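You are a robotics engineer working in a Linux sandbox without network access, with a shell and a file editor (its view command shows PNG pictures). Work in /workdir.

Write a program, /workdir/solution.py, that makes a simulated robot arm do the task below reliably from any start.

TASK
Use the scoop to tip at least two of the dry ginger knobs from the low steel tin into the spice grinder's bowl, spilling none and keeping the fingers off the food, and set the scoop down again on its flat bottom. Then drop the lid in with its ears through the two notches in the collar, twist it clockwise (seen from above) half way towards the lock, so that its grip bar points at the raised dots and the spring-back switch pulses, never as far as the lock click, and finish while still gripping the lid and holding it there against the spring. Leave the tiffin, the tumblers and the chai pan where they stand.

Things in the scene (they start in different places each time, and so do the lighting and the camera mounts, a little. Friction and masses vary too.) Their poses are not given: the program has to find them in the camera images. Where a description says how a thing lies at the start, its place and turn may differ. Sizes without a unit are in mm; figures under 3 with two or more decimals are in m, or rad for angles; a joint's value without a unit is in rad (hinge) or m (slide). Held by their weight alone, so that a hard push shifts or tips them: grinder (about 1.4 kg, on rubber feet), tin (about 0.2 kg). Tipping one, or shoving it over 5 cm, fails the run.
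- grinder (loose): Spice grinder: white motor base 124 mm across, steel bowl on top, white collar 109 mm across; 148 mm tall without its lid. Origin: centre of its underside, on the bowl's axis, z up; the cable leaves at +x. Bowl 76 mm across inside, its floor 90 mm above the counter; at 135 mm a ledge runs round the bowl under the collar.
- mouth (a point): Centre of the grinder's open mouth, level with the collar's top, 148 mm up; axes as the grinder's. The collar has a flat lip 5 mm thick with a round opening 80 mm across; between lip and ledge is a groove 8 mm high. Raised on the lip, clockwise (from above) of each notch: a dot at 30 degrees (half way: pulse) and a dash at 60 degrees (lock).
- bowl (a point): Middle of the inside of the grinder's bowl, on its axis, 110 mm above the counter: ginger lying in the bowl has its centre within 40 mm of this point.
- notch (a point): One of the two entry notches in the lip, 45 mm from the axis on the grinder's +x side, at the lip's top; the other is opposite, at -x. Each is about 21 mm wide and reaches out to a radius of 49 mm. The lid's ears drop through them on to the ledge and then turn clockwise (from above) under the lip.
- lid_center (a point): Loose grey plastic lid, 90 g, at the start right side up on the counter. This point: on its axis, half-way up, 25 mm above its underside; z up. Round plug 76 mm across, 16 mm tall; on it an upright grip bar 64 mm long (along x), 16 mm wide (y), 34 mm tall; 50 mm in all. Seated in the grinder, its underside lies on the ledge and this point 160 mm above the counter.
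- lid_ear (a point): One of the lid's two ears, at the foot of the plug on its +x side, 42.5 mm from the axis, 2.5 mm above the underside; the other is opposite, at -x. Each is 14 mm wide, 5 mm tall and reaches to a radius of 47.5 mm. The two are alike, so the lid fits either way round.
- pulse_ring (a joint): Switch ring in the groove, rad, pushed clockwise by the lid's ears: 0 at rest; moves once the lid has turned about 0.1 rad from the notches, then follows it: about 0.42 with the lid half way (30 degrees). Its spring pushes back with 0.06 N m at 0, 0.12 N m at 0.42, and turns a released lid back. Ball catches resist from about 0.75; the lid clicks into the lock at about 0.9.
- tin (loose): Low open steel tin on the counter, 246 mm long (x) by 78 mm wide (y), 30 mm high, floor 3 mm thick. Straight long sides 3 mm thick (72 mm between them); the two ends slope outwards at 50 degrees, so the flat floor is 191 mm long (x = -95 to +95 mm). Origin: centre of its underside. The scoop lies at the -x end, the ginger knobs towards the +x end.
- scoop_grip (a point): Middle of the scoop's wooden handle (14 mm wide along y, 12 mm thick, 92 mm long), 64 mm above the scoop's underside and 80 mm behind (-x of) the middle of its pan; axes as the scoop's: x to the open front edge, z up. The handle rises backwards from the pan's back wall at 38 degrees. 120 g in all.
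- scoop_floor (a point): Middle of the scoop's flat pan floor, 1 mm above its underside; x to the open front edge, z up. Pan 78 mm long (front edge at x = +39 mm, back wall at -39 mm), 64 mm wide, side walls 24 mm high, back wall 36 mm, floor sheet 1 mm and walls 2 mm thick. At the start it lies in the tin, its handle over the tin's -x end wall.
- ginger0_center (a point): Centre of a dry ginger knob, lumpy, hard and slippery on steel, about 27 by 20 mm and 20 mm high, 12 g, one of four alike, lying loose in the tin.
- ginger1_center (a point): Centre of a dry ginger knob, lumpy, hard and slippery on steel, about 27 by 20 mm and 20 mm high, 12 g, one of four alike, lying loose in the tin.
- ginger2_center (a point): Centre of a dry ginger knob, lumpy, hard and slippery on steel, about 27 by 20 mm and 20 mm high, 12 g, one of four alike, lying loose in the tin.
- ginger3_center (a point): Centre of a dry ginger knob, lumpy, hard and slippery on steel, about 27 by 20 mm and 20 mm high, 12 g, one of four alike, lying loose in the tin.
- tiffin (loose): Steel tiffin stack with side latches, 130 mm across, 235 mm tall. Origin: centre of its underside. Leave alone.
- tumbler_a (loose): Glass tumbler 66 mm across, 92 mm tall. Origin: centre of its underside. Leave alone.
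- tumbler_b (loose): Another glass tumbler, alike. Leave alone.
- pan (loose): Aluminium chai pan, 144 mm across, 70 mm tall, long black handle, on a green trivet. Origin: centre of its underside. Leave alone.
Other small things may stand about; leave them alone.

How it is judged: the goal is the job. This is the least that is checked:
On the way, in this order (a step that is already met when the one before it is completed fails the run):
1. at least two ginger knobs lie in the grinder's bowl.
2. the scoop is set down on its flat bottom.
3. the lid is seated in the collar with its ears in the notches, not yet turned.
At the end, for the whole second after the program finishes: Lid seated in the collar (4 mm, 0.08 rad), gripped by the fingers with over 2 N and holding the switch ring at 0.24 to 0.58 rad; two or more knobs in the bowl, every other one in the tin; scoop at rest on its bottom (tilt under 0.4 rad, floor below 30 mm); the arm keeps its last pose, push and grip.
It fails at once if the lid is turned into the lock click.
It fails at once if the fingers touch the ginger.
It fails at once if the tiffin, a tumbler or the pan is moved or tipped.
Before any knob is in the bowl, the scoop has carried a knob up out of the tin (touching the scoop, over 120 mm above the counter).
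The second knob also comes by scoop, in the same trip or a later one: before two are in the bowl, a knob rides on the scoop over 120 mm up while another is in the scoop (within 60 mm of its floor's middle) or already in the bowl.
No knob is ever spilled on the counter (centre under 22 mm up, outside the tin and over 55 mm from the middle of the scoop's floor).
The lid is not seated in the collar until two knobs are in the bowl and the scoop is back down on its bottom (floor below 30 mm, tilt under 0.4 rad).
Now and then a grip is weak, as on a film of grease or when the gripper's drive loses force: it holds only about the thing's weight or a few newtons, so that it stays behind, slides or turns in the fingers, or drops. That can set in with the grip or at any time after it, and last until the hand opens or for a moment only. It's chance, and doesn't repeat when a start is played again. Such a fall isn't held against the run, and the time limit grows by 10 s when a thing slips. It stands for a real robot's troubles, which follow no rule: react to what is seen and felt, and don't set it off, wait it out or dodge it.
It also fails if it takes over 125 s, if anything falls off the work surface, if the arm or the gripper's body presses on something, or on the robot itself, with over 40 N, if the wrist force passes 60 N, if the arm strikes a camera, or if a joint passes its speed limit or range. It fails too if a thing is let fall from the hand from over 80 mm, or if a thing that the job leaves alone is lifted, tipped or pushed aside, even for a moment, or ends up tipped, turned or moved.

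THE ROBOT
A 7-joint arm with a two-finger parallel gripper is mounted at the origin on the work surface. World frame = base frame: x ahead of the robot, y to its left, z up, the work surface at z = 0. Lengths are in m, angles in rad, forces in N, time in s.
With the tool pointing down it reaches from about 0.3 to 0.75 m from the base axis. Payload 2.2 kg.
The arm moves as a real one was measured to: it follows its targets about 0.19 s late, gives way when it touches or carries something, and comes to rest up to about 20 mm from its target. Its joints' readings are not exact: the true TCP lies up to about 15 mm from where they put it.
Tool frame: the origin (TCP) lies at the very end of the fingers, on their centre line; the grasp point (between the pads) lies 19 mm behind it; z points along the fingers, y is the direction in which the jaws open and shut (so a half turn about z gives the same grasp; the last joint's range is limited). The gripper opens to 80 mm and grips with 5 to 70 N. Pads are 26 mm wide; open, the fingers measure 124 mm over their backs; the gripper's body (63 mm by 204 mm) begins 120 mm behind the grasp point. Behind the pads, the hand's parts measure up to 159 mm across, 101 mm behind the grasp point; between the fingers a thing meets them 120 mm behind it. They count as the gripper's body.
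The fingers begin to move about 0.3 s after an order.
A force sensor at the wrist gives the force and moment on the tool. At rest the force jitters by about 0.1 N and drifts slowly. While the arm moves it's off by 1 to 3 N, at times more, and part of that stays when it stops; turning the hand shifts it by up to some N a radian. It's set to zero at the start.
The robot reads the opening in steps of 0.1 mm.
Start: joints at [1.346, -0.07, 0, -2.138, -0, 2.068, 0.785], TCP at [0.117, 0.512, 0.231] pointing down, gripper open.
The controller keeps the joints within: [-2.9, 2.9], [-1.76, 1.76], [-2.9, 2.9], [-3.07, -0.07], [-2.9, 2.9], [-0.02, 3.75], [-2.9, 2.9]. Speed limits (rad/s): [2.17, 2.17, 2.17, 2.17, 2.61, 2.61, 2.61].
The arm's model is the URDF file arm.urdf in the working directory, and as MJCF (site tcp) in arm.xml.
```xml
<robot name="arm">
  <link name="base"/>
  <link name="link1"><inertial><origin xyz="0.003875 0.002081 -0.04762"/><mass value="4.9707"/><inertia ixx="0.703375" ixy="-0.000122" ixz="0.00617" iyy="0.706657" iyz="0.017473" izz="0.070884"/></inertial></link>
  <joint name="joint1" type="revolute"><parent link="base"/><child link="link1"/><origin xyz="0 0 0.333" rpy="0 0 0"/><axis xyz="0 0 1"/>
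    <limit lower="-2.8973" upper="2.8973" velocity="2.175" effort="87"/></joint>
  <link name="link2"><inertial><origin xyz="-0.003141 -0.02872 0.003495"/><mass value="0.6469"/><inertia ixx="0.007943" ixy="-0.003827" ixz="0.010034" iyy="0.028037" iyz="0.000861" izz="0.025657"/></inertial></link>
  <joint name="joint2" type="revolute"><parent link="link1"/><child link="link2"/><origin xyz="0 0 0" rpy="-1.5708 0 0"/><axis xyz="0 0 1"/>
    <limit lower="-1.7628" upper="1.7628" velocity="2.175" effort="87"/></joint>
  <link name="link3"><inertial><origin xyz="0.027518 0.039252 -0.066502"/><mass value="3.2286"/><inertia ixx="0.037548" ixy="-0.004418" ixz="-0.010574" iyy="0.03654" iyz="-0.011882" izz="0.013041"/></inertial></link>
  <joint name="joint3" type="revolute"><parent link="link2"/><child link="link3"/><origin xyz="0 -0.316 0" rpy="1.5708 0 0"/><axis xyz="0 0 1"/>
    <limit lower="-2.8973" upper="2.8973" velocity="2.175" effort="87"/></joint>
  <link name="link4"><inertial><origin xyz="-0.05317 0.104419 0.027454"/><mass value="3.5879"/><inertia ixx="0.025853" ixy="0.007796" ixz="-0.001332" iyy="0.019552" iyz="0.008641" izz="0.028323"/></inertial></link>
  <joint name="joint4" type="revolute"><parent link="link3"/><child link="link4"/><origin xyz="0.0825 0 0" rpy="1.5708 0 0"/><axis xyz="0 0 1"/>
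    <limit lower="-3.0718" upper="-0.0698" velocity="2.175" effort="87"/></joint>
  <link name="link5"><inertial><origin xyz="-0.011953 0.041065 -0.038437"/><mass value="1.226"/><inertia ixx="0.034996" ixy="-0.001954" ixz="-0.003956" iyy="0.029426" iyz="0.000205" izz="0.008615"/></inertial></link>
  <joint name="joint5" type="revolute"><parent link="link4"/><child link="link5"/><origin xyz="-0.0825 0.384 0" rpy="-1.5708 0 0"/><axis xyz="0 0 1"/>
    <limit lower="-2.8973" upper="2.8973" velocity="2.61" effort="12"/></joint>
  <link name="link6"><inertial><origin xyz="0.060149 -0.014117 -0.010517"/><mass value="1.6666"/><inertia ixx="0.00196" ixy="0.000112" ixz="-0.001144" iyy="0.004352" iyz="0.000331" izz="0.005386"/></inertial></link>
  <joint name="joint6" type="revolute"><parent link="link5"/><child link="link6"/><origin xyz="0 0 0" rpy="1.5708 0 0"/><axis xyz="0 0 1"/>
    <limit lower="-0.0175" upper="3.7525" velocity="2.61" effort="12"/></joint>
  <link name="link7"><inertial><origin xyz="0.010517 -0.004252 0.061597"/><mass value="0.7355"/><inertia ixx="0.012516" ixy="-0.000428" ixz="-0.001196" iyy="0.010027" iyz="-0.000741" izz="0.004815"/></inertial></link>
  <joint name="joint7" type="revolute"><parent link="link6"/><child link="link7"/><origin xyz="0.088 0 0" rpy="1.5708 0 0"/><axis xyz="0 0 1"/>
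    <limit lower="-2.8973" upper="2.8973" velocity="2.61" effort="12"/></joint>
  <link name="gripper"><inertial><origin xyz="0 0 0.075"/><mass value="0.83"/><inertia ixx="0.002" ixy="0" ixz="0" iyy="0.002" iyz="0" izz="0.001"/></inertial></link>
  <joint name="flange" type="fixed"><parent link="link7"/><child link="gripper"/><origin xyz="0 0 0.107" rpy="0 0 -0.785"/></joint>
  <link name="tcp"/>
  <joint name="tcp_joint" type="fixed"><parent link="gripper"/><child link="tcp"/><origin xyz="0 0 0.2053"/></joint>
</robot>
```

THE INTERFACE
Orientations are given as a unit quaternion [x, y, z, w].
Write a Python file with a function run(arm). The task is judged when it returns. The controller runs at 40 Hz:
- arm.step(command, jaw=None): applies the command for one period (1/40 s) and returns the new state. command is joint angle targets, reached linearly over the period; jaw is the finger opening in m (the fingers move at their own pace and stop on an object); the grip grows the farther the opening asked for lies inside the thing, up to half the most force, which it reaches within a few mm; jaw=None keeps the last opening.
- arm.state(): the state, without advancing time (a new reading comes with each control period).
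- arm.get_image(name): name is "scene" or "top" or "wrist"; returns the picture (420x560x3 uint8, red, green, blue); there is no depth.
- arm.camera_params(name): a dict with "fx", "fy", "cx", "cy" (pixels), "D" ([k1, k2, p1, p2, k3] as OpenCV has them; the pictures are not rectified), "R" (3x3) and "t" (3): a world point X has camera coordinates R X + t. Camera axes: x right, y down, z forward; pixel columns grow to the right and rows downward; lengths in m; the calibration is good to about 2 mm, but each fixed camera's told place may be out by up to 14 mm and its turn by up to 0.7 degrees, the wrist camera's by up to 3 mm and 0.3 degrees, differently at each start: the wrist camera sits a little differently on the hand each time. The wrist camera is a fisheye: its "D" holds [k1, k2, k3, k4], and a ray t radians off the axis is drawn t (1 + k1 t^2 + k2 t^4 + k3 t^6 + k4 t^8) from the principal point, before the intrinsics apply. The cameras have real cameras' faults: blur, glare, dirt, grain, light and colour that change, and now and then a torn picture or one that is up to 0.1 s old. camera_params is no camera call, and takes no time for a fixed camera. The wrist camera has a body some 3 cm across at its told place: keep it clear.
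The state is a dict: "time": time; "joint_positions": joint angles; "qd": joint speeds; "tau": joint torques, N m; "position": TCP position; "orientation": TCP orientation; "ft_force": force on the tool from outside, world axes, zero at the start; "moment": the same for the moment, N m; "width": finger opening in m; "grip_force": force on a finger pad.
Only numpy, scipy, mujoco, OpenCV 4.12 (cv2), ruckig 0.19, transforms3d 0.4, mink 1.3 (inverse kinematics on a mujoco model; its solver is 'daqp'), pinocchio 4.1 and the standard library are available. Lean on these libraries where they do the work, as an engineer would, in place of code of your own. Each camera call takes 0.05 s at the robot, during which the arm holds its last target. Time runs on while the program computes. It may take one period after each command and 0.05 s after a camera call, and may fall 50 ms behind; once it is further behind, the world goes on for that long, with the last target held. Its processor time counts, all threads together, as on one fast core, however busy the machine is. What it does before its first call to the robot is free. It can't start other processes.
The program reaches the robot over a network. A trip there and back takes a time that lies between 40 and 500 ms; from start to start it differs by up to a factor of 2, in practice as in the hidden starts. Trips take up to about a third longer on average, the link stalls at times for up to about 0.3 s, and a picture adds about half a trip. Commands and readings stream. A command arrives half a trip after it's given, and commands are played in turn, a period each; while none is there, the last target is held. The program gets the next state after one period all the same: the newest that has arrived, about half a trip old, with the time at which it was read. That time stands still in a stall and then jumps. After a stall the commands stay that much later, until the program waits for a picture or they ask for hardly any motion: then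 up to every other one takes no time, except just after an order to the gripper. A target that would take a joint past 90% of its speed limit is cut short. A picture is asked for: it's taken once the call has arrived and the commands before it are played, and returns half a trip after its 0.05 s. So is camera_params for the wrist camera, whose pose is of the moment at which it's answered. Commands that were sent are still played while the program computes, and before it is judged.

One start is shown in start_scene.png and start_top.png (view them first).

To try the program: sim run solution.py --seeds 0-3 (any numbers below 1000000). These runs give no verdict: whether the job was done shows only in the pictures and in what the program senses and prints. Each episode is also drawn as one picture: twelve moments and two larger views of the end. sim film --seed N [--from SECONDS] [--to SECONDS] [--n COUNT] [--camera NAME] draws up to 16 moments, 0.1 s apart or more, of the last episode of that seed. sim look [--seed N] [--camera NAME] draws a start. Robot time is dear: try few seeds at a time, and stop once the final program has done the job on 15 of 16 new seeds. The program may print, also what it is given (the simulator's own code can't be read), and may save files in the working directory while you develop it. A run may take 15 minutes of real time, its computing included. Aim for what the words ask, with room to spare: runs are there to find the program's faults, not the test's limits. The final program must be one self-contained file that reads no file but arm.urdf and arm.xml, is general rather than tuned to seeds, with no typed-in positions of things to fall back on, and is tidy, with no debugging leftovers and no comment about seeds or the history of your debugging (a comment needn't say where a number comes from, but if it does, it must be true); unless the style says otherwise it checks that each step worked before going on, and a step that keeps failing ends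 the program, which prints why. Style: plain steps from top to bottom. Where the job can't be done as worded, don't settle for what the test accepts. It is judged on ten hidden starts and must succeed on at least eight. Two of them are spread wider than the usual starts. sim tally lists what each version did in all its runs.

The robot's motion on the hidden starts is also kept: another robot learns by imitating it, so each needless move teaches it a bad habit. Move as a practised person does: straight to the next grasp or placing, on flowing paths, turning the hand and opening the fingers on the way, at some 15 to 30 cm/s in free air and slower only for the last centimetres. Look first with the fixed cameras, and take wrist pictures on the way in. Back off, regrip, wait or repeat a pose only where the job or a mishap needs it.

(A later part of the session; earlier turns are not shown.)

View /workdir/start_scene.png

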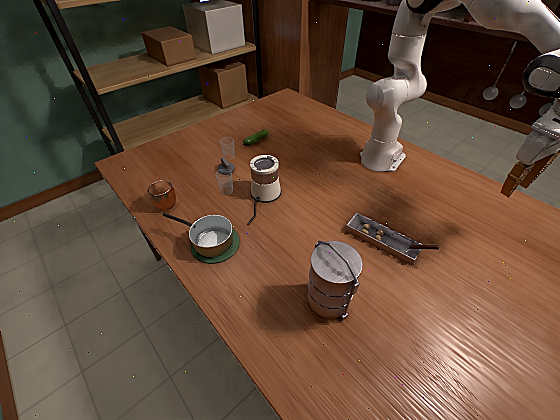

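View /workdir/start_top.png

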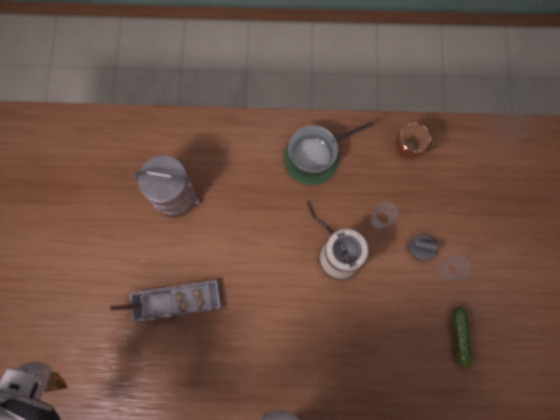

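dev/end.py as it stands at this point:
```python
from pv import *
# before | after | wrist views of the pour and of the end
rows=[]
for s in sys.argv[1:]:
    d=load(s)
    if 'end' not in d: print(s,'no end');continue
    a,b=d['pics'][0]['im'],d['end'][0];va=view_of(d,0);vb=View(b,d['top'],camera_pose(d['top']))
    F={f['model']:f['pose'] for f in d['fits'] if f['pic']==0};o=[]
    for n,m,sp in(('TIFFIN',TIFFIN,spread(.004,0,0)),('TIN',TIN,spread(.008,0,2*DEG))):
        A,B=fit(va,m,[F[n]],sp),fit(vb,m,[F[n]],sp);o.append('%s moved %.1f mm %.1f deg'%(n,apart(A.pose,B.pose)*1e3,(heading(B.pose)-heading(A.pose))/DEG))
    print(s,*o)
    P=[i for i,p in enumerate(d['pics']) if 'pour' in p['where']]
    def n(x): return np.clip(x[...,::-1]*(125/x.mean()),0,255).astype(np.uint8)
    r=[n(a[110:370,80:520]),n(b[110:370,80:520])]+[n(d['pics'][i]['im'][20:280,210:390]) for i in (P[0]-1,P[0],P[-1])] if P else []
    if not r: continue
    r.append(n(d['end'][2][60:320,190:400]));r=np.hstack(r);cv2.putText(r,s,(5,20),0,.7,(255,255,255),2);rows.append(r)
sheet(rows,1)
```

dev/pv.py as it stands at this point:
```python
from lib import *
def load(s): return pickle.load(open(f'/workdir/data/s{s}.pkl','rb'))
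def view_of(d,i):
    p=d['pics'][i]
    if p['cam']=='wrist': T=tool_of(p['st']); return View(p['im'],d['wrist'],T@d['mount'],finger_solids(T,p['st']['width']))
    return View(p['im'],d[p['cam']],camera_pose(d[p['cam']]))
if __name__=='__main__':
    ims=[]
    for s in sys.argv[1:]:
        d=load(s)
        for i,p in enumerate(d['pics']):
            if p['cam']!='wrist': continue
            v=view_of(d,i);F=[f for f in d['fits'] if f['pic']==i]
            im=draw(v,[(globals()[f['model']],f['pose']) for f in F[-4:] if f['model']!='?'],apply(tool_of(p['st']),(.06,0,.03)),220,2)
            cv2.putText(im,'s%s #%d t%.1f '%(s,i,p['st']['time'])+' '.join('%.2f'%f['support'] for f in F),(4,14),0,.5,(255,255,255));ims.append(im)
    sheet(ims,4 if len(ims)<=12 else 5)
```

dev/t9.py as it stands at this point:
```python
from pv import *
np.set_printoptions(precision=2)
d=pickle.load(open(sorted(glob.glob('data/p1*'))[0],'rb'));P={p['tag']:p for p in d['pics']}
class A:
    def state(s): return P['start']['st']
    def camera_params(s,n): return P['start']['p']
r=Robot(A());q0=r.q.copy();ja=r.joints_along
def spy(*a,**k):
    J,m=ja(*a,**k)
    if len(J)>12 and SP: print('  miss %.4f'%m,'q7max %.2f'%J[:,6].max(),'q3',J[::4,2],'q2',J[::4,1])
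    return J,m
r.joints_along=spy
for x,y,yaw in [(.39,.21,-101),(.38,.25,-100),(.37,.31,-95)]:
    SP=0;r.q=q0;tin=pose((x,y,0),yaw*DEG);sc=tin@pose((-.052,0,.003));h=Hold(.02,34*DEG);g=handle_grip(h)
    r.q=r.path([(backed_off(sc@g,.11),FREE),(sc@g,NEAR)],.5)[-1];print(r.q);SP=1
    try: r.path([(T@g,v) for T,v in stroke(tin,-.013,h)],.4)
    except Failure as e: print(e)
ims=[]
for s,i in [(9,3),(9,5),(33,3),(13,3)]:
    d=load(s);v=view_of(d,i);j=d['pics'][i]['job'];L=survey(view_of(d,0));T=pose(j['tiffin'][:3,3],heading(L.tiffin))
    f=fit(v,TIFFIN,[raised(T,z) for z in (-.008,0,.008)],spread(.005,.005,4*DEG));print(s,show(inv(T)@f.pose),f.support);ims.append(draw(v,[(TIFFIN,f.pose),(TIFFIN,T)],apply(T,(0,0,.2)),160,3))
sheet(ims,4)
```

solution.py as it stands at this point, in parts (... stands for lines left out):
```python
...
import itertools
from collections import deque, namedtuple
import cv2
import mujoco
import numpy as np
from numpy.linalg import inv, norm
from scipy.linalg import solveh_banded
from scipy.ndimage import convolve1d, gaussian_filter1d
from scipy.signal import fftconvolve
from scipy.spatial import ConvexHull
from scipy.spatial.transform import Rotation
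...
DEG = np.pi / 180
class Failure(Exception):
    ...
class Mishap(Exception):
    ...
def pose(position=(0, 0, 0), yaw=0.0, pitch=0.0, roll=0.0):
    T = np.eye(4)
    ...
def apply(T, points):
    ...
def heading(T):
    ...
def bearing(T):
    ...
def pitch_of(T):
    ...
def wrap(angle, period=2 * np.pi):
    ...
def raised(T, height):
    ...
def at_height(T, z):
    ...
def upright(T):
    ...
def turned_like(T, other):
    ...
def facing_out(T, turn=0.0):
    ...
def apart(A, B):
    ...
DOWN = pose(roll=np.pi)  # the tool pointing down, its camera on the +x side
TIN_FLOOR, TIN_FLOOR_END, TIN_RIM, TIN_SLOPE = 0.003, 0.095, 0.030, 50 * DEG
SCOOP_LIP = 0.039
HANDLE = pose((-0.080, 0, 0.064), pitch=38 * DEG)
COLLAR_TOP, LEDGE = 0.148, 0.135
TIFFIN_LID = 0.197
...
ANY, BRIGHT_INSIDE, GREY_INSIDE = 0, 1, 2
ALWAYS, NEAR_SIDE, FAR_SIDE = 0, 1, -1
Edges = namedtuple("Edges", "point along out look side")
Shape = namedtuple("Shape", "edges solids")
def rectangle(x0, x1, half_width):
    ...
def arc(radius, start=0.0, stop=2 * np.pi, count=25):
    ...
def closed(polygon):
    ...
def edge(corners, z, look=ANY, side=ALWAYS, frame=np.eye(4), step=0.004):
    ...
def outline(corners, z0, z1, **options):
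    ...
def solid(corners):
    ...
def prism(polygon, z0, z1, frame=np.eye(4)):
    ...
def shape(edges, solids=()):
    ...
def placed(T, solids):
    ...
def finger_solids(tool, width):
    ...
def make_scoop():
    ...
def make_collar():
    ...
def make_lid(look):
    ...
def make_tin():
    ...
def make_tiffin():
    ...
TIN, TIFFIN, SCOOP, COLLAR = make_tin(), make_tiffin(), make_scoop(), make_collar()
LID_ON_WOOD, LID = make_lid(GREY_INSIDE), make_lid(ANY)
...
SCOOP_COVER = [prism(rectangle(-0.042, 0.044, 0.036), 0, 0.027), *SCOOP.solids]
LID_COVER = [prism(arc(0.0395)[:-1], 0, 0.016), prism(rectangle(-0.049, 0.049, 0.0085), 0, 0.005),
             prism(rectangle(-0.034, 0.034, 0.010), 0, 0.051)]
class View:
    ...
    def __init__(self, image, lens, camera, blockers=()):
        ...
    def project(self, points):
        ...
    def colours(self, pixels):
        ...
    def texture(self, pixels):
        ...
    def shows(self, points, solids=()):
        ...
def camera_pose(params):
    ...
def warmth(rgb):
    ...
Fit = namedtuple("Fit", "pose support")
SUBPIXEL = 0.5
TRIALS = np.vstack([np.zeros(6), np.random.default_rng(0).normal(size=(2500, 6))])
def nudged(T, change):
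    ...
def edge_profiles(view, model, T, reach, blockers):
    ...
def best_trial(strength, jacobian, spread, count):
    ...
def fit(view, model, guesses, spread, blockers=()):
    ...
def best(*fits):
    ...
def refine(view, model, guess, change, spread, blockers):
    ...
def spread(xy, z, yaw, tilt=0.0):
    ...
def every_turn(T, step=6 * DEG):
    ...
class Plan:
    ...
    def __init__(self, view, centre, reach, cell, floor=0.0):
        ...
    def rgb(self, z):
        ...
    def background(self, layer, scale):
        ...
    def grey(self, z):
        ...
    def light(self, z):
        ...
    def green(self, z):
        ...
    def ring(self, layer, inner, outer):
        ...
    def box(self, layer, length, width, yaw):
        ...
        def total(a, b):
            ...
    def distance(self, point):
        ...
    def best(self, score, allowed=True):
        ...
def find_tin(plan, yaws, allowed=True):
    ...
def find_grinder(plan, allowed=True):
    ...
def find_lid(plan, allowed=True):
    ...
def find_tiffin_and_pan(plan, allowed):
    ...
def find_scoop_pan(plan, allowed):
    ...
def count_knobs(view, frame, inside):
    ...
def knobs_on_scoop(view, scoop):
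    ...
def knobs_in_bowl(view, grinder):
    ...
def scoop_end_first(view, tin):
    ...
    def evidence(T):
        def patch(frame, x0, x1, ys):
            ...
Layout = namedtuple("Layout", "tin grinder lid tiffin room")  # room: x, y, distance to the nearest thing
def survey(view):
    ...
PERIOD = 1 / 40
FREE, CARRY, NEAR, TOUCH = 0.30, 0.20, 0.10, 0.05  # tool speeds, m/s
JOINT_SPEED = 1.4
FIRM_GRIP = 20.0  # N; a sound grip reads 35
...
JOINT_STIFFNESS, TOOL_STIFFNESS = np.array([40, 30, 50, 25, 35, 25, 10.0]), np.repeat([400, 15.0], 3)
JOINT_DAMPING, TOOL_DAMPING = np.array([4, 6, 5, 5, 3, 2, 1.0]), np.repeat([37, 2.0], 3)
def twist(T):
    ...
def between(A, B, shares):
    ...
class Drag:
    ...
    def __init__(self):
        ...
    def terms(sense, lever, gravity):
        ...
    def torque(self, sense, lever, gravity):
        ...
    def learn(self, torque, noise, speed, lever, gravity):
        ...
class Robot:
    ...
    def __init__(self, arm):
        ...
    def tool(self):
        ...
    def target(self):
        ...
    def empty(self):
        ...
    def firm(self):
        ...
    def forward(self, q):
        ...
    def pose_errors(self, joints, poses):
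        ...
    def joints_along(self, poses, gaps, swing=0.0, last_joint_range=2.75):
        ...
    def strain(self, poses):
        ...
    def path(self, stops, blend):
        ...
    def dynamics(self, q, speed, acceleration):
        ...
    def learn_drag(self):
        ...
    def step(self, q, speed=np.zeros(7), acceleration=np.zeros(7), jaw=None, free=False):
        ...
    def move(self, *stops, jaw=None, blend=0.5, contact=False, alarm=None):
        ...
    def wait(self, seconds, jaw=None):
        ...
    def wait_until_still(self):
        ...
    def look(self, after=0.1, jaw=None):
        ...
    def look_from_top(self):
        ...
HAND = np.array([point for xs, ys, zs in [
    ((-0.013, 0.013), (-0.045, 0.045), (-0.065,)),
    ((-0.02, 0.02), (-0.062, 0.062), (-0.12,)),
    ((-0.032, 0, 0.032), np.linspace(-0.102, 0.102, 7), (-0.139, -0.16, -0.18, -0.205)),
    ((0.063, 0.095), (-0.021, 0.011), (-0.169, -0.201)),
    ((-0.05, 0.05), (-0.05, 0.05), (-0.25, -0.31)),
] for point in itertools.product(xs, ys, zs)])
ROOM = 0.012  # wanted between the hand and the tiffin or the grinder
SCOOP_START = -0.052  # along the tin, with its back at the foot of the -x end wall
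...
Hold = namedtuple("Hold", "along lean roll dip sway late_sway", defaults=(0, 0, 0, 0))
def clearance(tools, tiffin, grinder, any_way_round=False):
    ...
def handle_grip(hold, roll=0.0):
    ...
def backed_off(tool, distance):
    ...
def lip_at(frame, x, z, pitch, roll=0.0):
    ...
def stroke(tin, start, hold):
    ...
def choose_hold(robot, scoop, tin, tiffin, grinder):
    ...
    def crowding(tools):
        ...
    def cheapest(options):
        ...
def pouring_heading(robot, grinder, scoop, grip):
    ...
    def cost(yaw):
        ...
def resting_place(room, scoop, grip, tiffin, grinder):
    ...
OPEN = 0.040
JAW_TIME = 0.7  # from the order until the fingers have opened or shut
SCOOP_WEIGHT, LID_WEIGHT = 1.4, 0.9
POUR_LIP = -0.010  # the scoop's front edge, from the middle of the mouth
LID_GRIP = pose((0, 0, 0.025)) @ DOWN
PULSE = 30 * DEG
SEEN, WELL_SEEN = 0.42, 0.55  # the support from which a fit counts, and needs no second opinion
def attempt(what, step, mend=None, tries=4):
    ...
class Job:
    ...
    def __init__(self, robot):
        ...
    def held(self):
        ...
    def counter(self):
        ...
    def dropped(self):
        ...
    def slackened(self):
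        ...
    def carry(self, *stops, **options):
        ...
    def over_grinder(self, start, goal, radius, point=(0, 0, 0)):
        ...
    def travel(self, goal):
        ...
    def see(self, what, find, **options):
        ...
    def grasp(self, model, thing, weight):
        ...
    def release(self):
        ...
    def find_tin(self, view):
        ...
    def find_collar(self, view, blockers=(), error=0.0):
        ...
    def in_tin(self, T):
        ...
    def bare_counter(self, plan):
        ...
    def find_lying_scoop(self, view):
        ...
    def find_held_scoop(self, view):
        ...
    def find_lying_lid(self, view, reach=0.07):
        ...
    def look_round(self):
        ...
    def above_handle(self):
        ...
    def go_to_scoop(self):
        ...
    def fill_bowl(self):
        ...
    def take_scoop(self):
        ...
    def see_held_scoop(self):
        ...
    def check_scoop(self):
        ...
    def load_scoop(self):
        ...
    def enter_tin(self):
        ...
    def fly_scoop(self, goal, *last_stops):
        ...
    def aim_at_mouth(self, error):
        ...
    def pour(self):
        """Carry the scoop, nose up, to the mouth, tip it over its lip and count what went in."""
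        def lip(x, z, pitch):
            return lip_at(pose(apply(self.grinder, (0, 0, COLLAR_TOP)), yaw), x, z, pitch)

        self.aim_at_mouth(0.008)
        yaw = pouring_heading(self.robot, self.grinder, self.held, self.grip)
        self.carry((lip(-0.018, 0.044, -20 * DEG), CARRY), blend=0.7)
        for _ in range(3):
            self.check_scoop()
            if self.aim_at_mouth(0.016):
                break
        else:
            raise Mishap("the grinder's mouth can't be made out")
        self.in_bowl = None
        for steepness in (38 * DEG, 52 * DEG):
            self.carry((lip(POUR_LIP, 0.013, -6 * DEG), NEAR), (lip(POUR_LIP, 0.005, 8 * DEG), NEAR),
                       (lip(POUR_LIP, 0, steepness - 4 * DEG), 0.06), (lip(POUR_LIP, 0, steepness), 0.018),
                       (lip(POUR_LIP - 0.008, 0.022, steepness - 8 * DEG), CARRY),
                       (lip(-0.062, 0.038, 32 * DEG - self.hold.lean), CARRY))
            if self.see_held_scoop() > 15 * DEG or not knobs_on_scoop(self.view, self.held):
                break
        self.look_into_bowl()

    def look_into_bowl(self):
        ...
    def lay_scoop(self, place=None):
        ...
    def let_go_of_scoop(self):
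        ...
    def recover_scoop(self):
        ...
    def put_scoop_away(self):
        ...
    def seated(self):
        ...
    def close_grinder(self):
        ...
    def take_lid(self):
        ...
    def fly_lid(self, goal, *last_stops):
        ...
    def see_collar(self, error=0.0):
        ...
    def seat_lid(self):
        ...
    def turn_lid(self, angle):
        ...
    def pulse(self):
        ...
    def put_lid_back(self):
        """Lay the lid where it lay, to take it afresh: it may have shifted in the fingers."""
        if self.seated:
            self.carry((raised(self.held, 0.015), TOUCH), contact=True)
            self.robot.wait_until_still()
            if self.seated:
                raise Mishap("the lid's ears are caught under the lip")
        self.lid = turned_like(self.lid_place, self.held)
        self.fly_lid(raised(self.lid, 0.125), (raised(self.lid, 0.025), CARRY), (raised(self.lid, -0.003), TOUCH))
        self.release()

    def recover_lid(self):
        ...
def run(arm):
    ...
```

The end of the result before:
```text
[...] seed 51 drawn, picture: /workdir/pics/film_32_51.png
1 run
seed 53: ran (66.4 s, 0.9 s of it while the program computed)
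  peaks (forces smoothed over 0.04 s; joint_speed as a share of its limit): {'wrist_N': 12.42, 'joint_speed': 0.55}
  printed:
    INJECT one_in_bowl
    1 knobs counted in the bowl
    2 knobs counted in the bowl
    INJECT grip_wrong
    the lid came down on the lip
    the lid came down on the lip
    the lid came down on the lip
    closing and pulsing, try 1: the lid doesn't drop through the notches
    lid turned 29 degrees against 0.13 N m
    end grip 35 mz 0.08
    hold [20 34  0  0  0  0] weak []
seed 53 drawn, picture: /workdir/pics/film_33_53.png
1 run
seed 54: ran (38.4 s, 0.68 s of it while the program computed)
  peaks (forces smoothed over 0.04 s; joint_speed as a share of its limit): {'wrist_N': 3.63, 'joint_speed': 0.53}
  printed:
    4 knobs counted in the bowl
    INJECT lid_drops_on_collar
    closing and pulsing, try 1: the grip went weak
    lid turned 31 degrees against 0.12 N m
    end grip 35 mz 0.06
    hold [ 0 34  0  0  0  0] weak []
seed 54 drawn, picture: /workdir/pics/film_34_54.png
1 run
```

```bash
cd /workdir && python dev/end.py 51 53 54; cp pics/a.png pics/c.png; python dev/pv.py 53; sim tally | tail -7
```

View /workdir/pics/c.png

View /workdir/pics/a.png

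```text
51 TIFFIN moved 0.1 mm -0.0 deg TIN moved 2.4 mm 0.9 deg
53 TIFFIN moved 0.1 mm 0.0 deg TIN moved 6.6 mm -0.5 deg
54 TIFFIN moved 0.0 mm -0.0 deg TIN moved 1.3 mm 1.4 deg
version 8, dev/recorded.py: 1 runs, on seeds 50; peak wrist force 3 N, highest fall 50 mm, largest shift of a thing to be left alone 0 mm
version 9, dev/recorded.py: 1 runs, on seeds 51; peak wrist force 14 N, highest fall 49 mm, largest shift of a thing to be left alone 0 mm
version 10, dev/recorded.py: 1 runs, on seeds 52; peak wrist force 17 N, highest fall 55 mm, largest shift of a thing to be left alone 0 mm
version 11, dev/recorded.py: 1 runs, on seeds 51; peak wrist force 11 N, highest fall 32 mm, largest shift of a thing to be left alone 0 mm
version 12, dev/recorded.py: 1 runs, on seeds 53; peak wrist force 12 N, highest fall 55 mm, largest shift of a thing to be left alone 0 mm
version 13, dev/recorded.py: 1 runs, on seeds 54; peak wrist force 4 N, highest fall 37 mm, largest shift of a thing to be left alone 0 mm
The program as it stands hasn't run.
```

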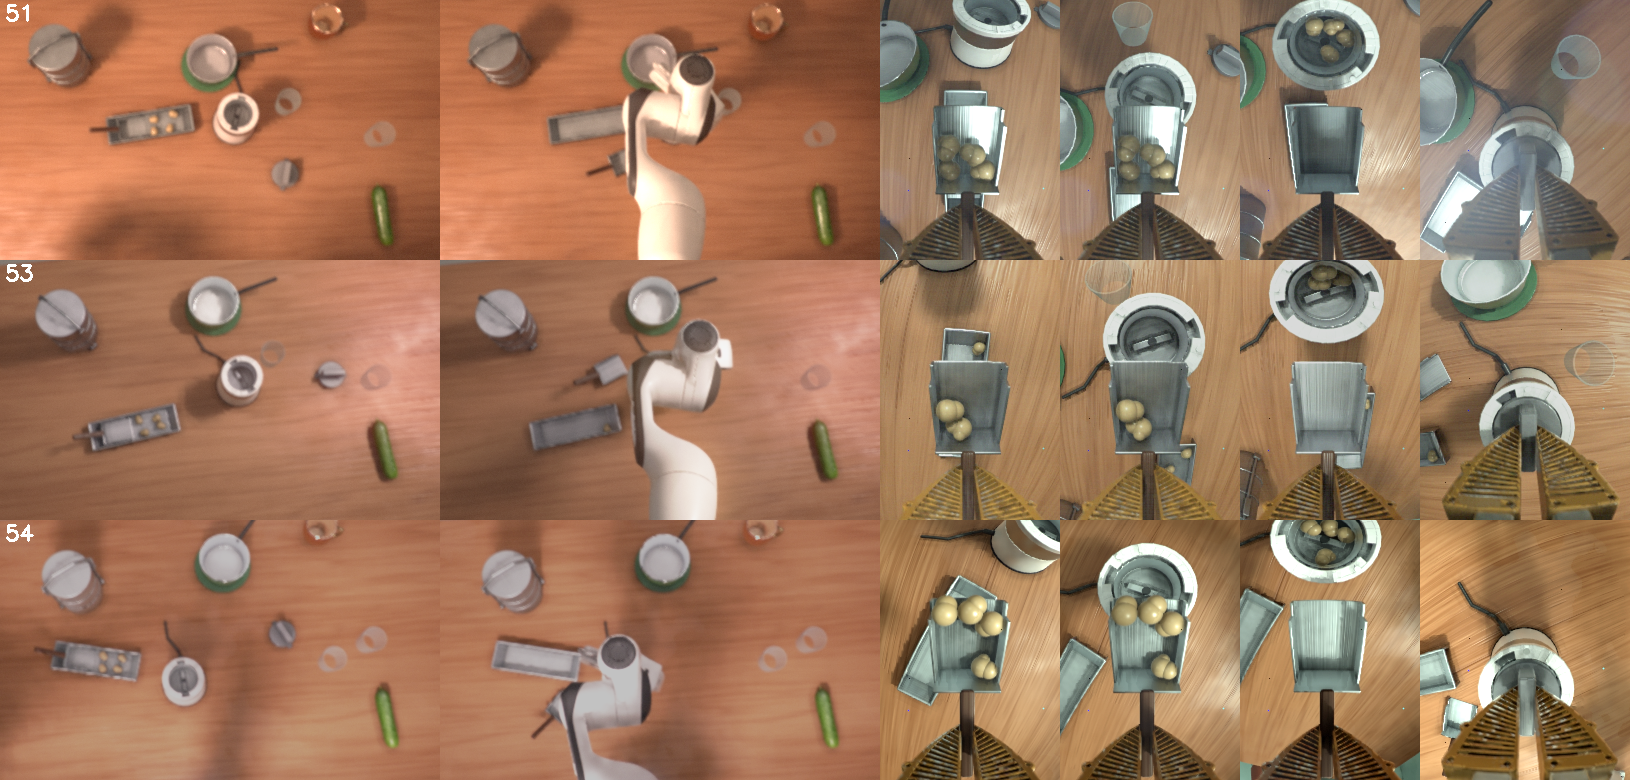

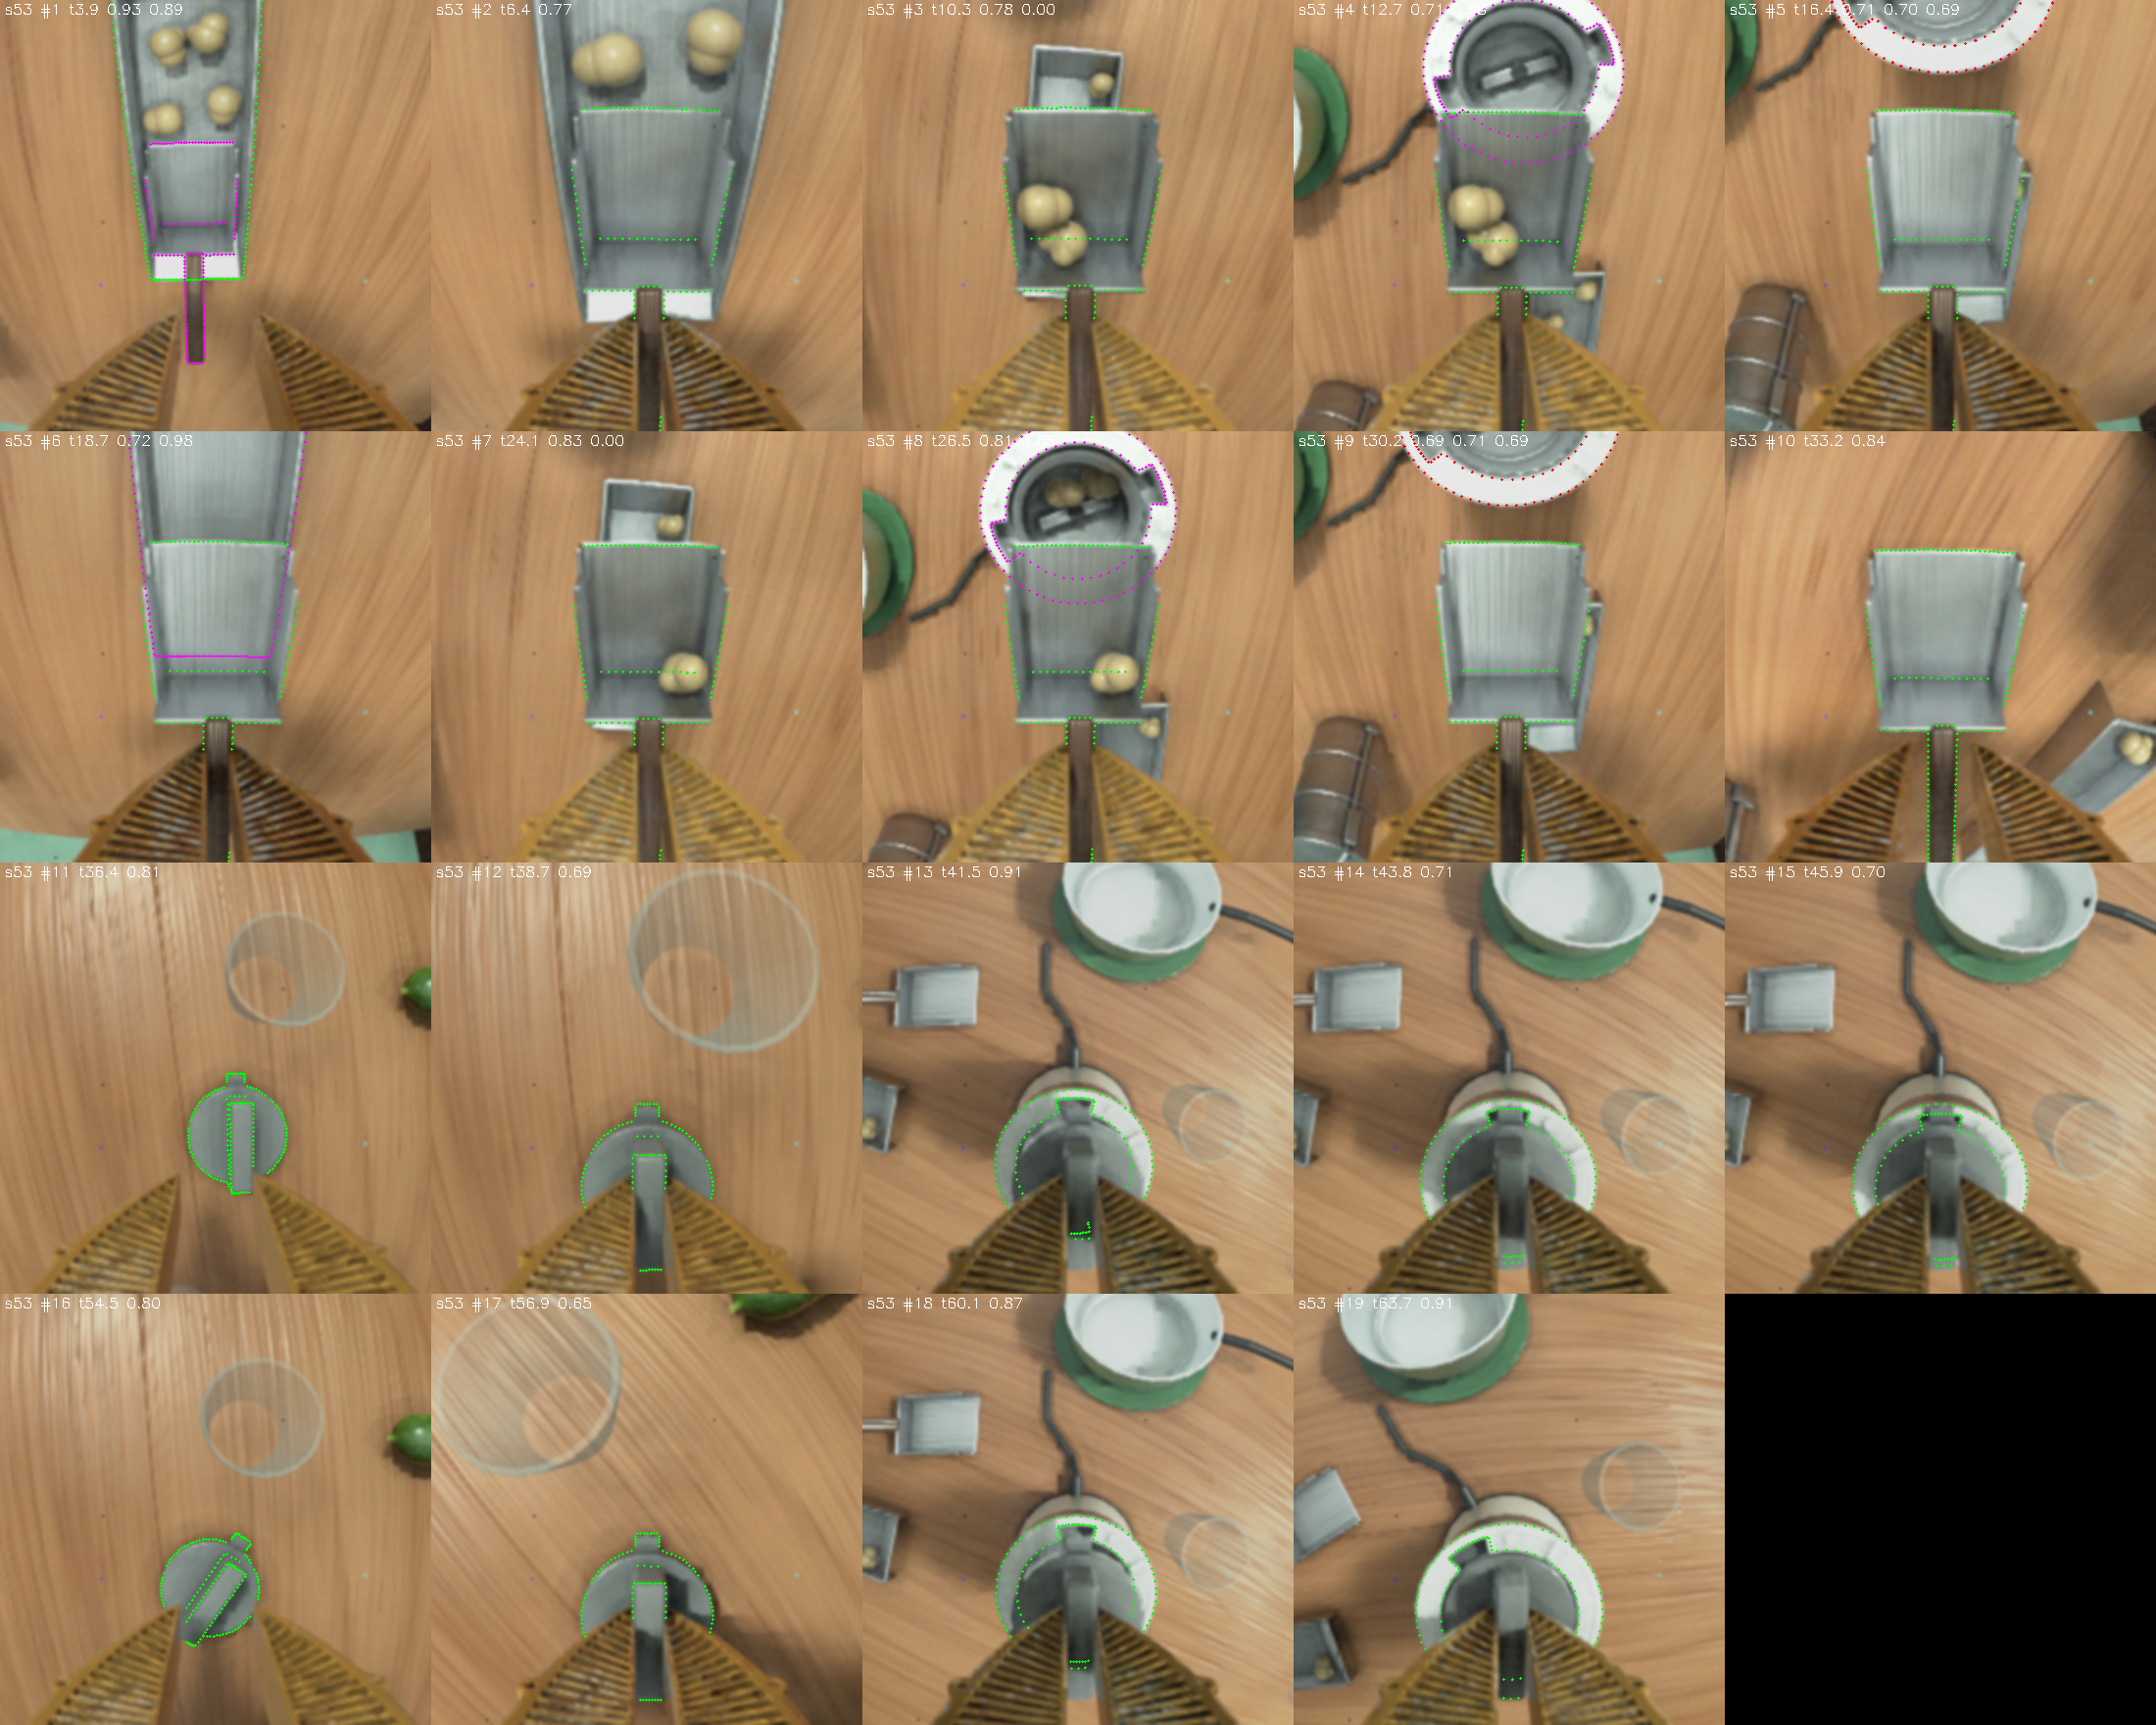

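```bash
cd /workdir && python - <<'E'
import sys;sys.path.insert(0,'/workdir/dev')
from pv import *
d=load(53);im=d['pics'][1]['im'];G=pose()
pts=np.array([[x,y,.103] for x in np.arange(-.03,.031,.004) for y in np.arange(-.03,.031,.004) if np.hypot(x,y)<.03])
col=np.c_[arc(.0547),np.full(25,COLLAR_TOP)]
for along in (.02,-.024):
  for lean in (0,12,24,34,44):
    o=[]
    for x,p in ((-.062,32-lean),(-.062+.0007*lean,28-lean),(-.060+.0009*lean,24-lean),(-.060+.0006*lean,24-lean)):
        S=lip_at(raised(G,COLLAR_TOP),x,.038,p*DEG);T=S@handle_grip(Hold(along,lean*DEG));v=View(im,d['wrist'],T@d['mount'])
        u=(COLLAR_TOP-.103)/(v.eye[2]-.103);m=np.hypot(*(pts+u*(v.eye-pts))[:,:2].T)<.039
        o.append('x%3.0f p%3d vis %.2f top %4.0f'%(x*1e3,p,(v.shows(pts,placed(S,SCOOP_COVER))&m).mean(),v.project(col)[:,1].min()))
    print(along,'%2d'%lean,' | '.join(o))
E
```

```text
0.02  0 x-62 p 32 vis 1.00 top   42 | x-62 p 28 vis 1.00 top   45 | x-60 p 24 vis 1.00 top   49 | x-60 p 24 vis 1.00 top   49
0.02 12 x-62 p 20 vis 1.00 top   27 | x-54 p 16 vis 1.00 top   36 | x-49 p 12 vis 1.00 top   42 | x-53 p 12 vis 1.00 top   40
0.02 24 x-62 p  8 vis 1.00 top   12 | x-45 p  4 vis 1.00 top   28 | x-38 p  0 vis 1.00 top   37 | x-46 p  0 vis 1.00 top   31
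0.02 34 x-62 p -2 vis 1.00 top   -0 | x-38 p -6 vis 1.00 top   23 | x-29 p-10 vis 1.00 top   34 | x-40 p-10 vis 1.00 top   26
0.02 44 x-62 p-12 vis 1.00 top  -11 | x-31 p-16 vis 1.00 top   20 | x-20 p-20 vis 1.00 top   34 | x-34 p-20 vis 1.00 top   22
-0.024  0 x-62 p 32 vis 1.00 top   35 | x-62 p 28 vis 1.00 top   37 | x-60 p 24 vis 1.00 top   41 | x-60 p 24 vis 1.00 top   41
-0.024 12 x-62 p 20 vis 1.00 top   16 | x-54 p 16 vis 1.00 top   24 | x-49 p 12 vis 1.00 top   29 | x-53 p 12 vis 1.00 top   27
-0.024 24 x-62 p  8 vis 1.00 top   -3 | x-45 p  4 vis 1.00 top   11 | x-38 p  0 vis 1.00 top   19 | x-46 p  0 vis 1.00 top   14
-0.024 34 x-62 p -2 vis 1.00 top  -18 | x-38 p -6 vis 1.00 top    1 | x-29 p-10 vis 0.90 top   11 | x-40 p-10 vis 1.00 top    4
-0.024 44 x-62 p-12 vis 0.90 top  -33 | x-31 p-16 vis 0.90 top   -8 | x-20 p-20 vis 0.58 top    4 | x-34 p-20 vis 0.83 top   -6
```

```bash
cd /workdir && python - <<'E'
def sub(f,a,b):
    s=open(f).read(); assert s.count(a)==1,(f,a); open(f,'w').write(s.replace(a,b))
f='src/f_job.py'
sub(f,"(lip(-0.062, 0.038, 32 * DEG - self.hold.lean), CARRY))","(lip(-0.060 + 0.046 * self.hold.lean, 0.038, 26 * DEG - self.hold.lean), CARRY))")
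sub(f,'''tip it over its lip and count what went in."""''','''tip it over its lip, and draw it back
        until the camera looks past it into the bowl."""''')
sub(f,"self.lid = turned_like(self.lid_place, self.held)","self.lid = self.lid_place")
E
cat src/*.py > solution.py; cat dev/t8.py dev/lib.py; ls data/look | head -4
```

```text
from pv import *
P=pickle.load(open(sorted(glob.glob('data/p0*'))[0],'rb'))['top_p'];ims=[]
for s in range(4,44):
    im=cv2.imread(f'data/look/top_{s}.png');v=View(im[...,::-1].copy(),P,camera_pose(P));L=survey(v)
    ims.append(draw(v,[(TIFFIN,L.tiffin)],apply(L.tiffin,(0,0,.2)),70,3))
for s in (9,12,13,33,37):
    d=load(s)
    for i,p in enumerate(d['pics']):
        if 'take_lid' in p['where'] and 'see' in p['where']:
            j=Job(None);vars(j).update(p['job']);v=view_of(d,i);f=j.find_lying_lid(v);old=[f for f in d['fits'] if f['pic']==i][-1]
            print(s,show(f.pose),'%.2f'%f.support,'old',show(old['pose']),'%.2f'%old['support'],'tin z %.1f gr z %.1f'%(j.tin[2,3]*1e3,j.grinder[2,3]*1e3));ims.append(draw(v,[(LID,f.pose)],apply(f.pose,(0,0,.02)),70,3))
sheet(ims,9)
import glob,pickle,sys,time
exec(''.join(open('/workdir/src/'+f).read() for f in sorted(__import__('os').listdir('/workdir/src'))))
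np.set_printoptions(precision=1,suppress=True,linewidth=220)
def draw(view,items,centre,size=130,S=4,gain=None):
    u=view.project(np.asarray(centre,float)); x0,y0=int(u[0]-size/2),int(u[1]-size/2)
    im=np.pad(view.rgb-4,((300,300),(300,300),(0,0)))[y0+300:y0+300+size,x0+300:x0+300+size,::-1]
    im=np.clip(im*(gain or 130/max(im.mean(),20)),0,255).astype(np.uint8)
    im=cv2.resize(im,None,fx=S,fy=S,interpolation=cv2.INTER_CUBIC)
    for k,(m,T) in enumerate(items):
        e=m.edges; f=np.sign(np.sum((apply(inv(T),view.eye)-e.point)*e.out,1)); keep=(e.side==0)|(e.side==f)
        P=apply(T,e.point[keep]); P=P[view.shows(P,placed(T,m.solids))]
        for p in (view.project(P)-[x0,y0]+.5)*S-.5: cv2.circle(im,(int(p[0]*4),int(p[1]*4)),4,[(0,255,0),(255,0,255),(0,0,255),(255,255,0)][k],-1,8,2)
    return im
def sheet(ims,n,fn='/workdir/pics/a.png'):
    h=max(i.shape[0] for i in ims);w=max(i.shape[1] for i in ims)
    ims=[np.pad(i,((0,h-i.shape[0]),(0,w-i.shape[1]),(0,0))) for i in ims]
    ims=ims+[ims[0]*0]*(-len(ims)%n); cv2.imwrite(fn,np.vstack([np.hstack(ims[i:i+n]) for i in range(0,len(ims),n)]))
def show(T): return '%s %s'%(T[:3,3]*1e3,Rotation.from_matrix(T[:3,:3]).as_euler('ZYX',degrees=True))
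def tool_of(s):
    T=np.eye(4);T[:3,:3]=Rotation.from_quat(s['orientation']).as_matrix();T[:3,3]=s['position'];return T
top_10.png
top_11.png
top_12.png
top_13.png
```

```bash
cd /workdir && cat > dev/t9.py <<'E'
from pv import *
P=pickle.load(open(sorted(glob.glob('data/p0*'))[0],'rb'))['top_p'];ims=[]
for s in range(4,44):
    im=cv2.imread(f'data/look/top_{s}.png');v=View(im[...,::-1].copy(),P,camera_pose(P));L=survey(v)
    im=np.clip(im*(130/im.mean()),0,255).astype(np.uint8);im=cv2.resize(im,None,fx=1.3,fy=1.3)
    for yaw,c in((55,(0,255,0)),(85,(255,0,255))):
        S=lip_at(pose(apply(L.grinder,(0,0,COLLAR_TOP)),bearing(L.grinder)-yaw*DEG),-.035,.038,0)
        R=resting_place(L.room,S,handle_grip(Hold(.02,30*DEG)),L.tiffin,L.grinder)
        for r in(rectangle(-.039,.039,.032),rectangle(-.116,-.039,.007)):
            cv2.polylines(im,[(1.3*v.project(apply(R,np.c_[r,np.zeros(4)]))).astype(np.int32)],True,c,1)
    im=im[170:470,170:600].copy();cv2.putText(im,str(s),(3,15),0,.5,(255,255,255));ims.append(im)
sheet(ims,5)
E
python dev/t9.py
```

View /workdir/pics/a.png

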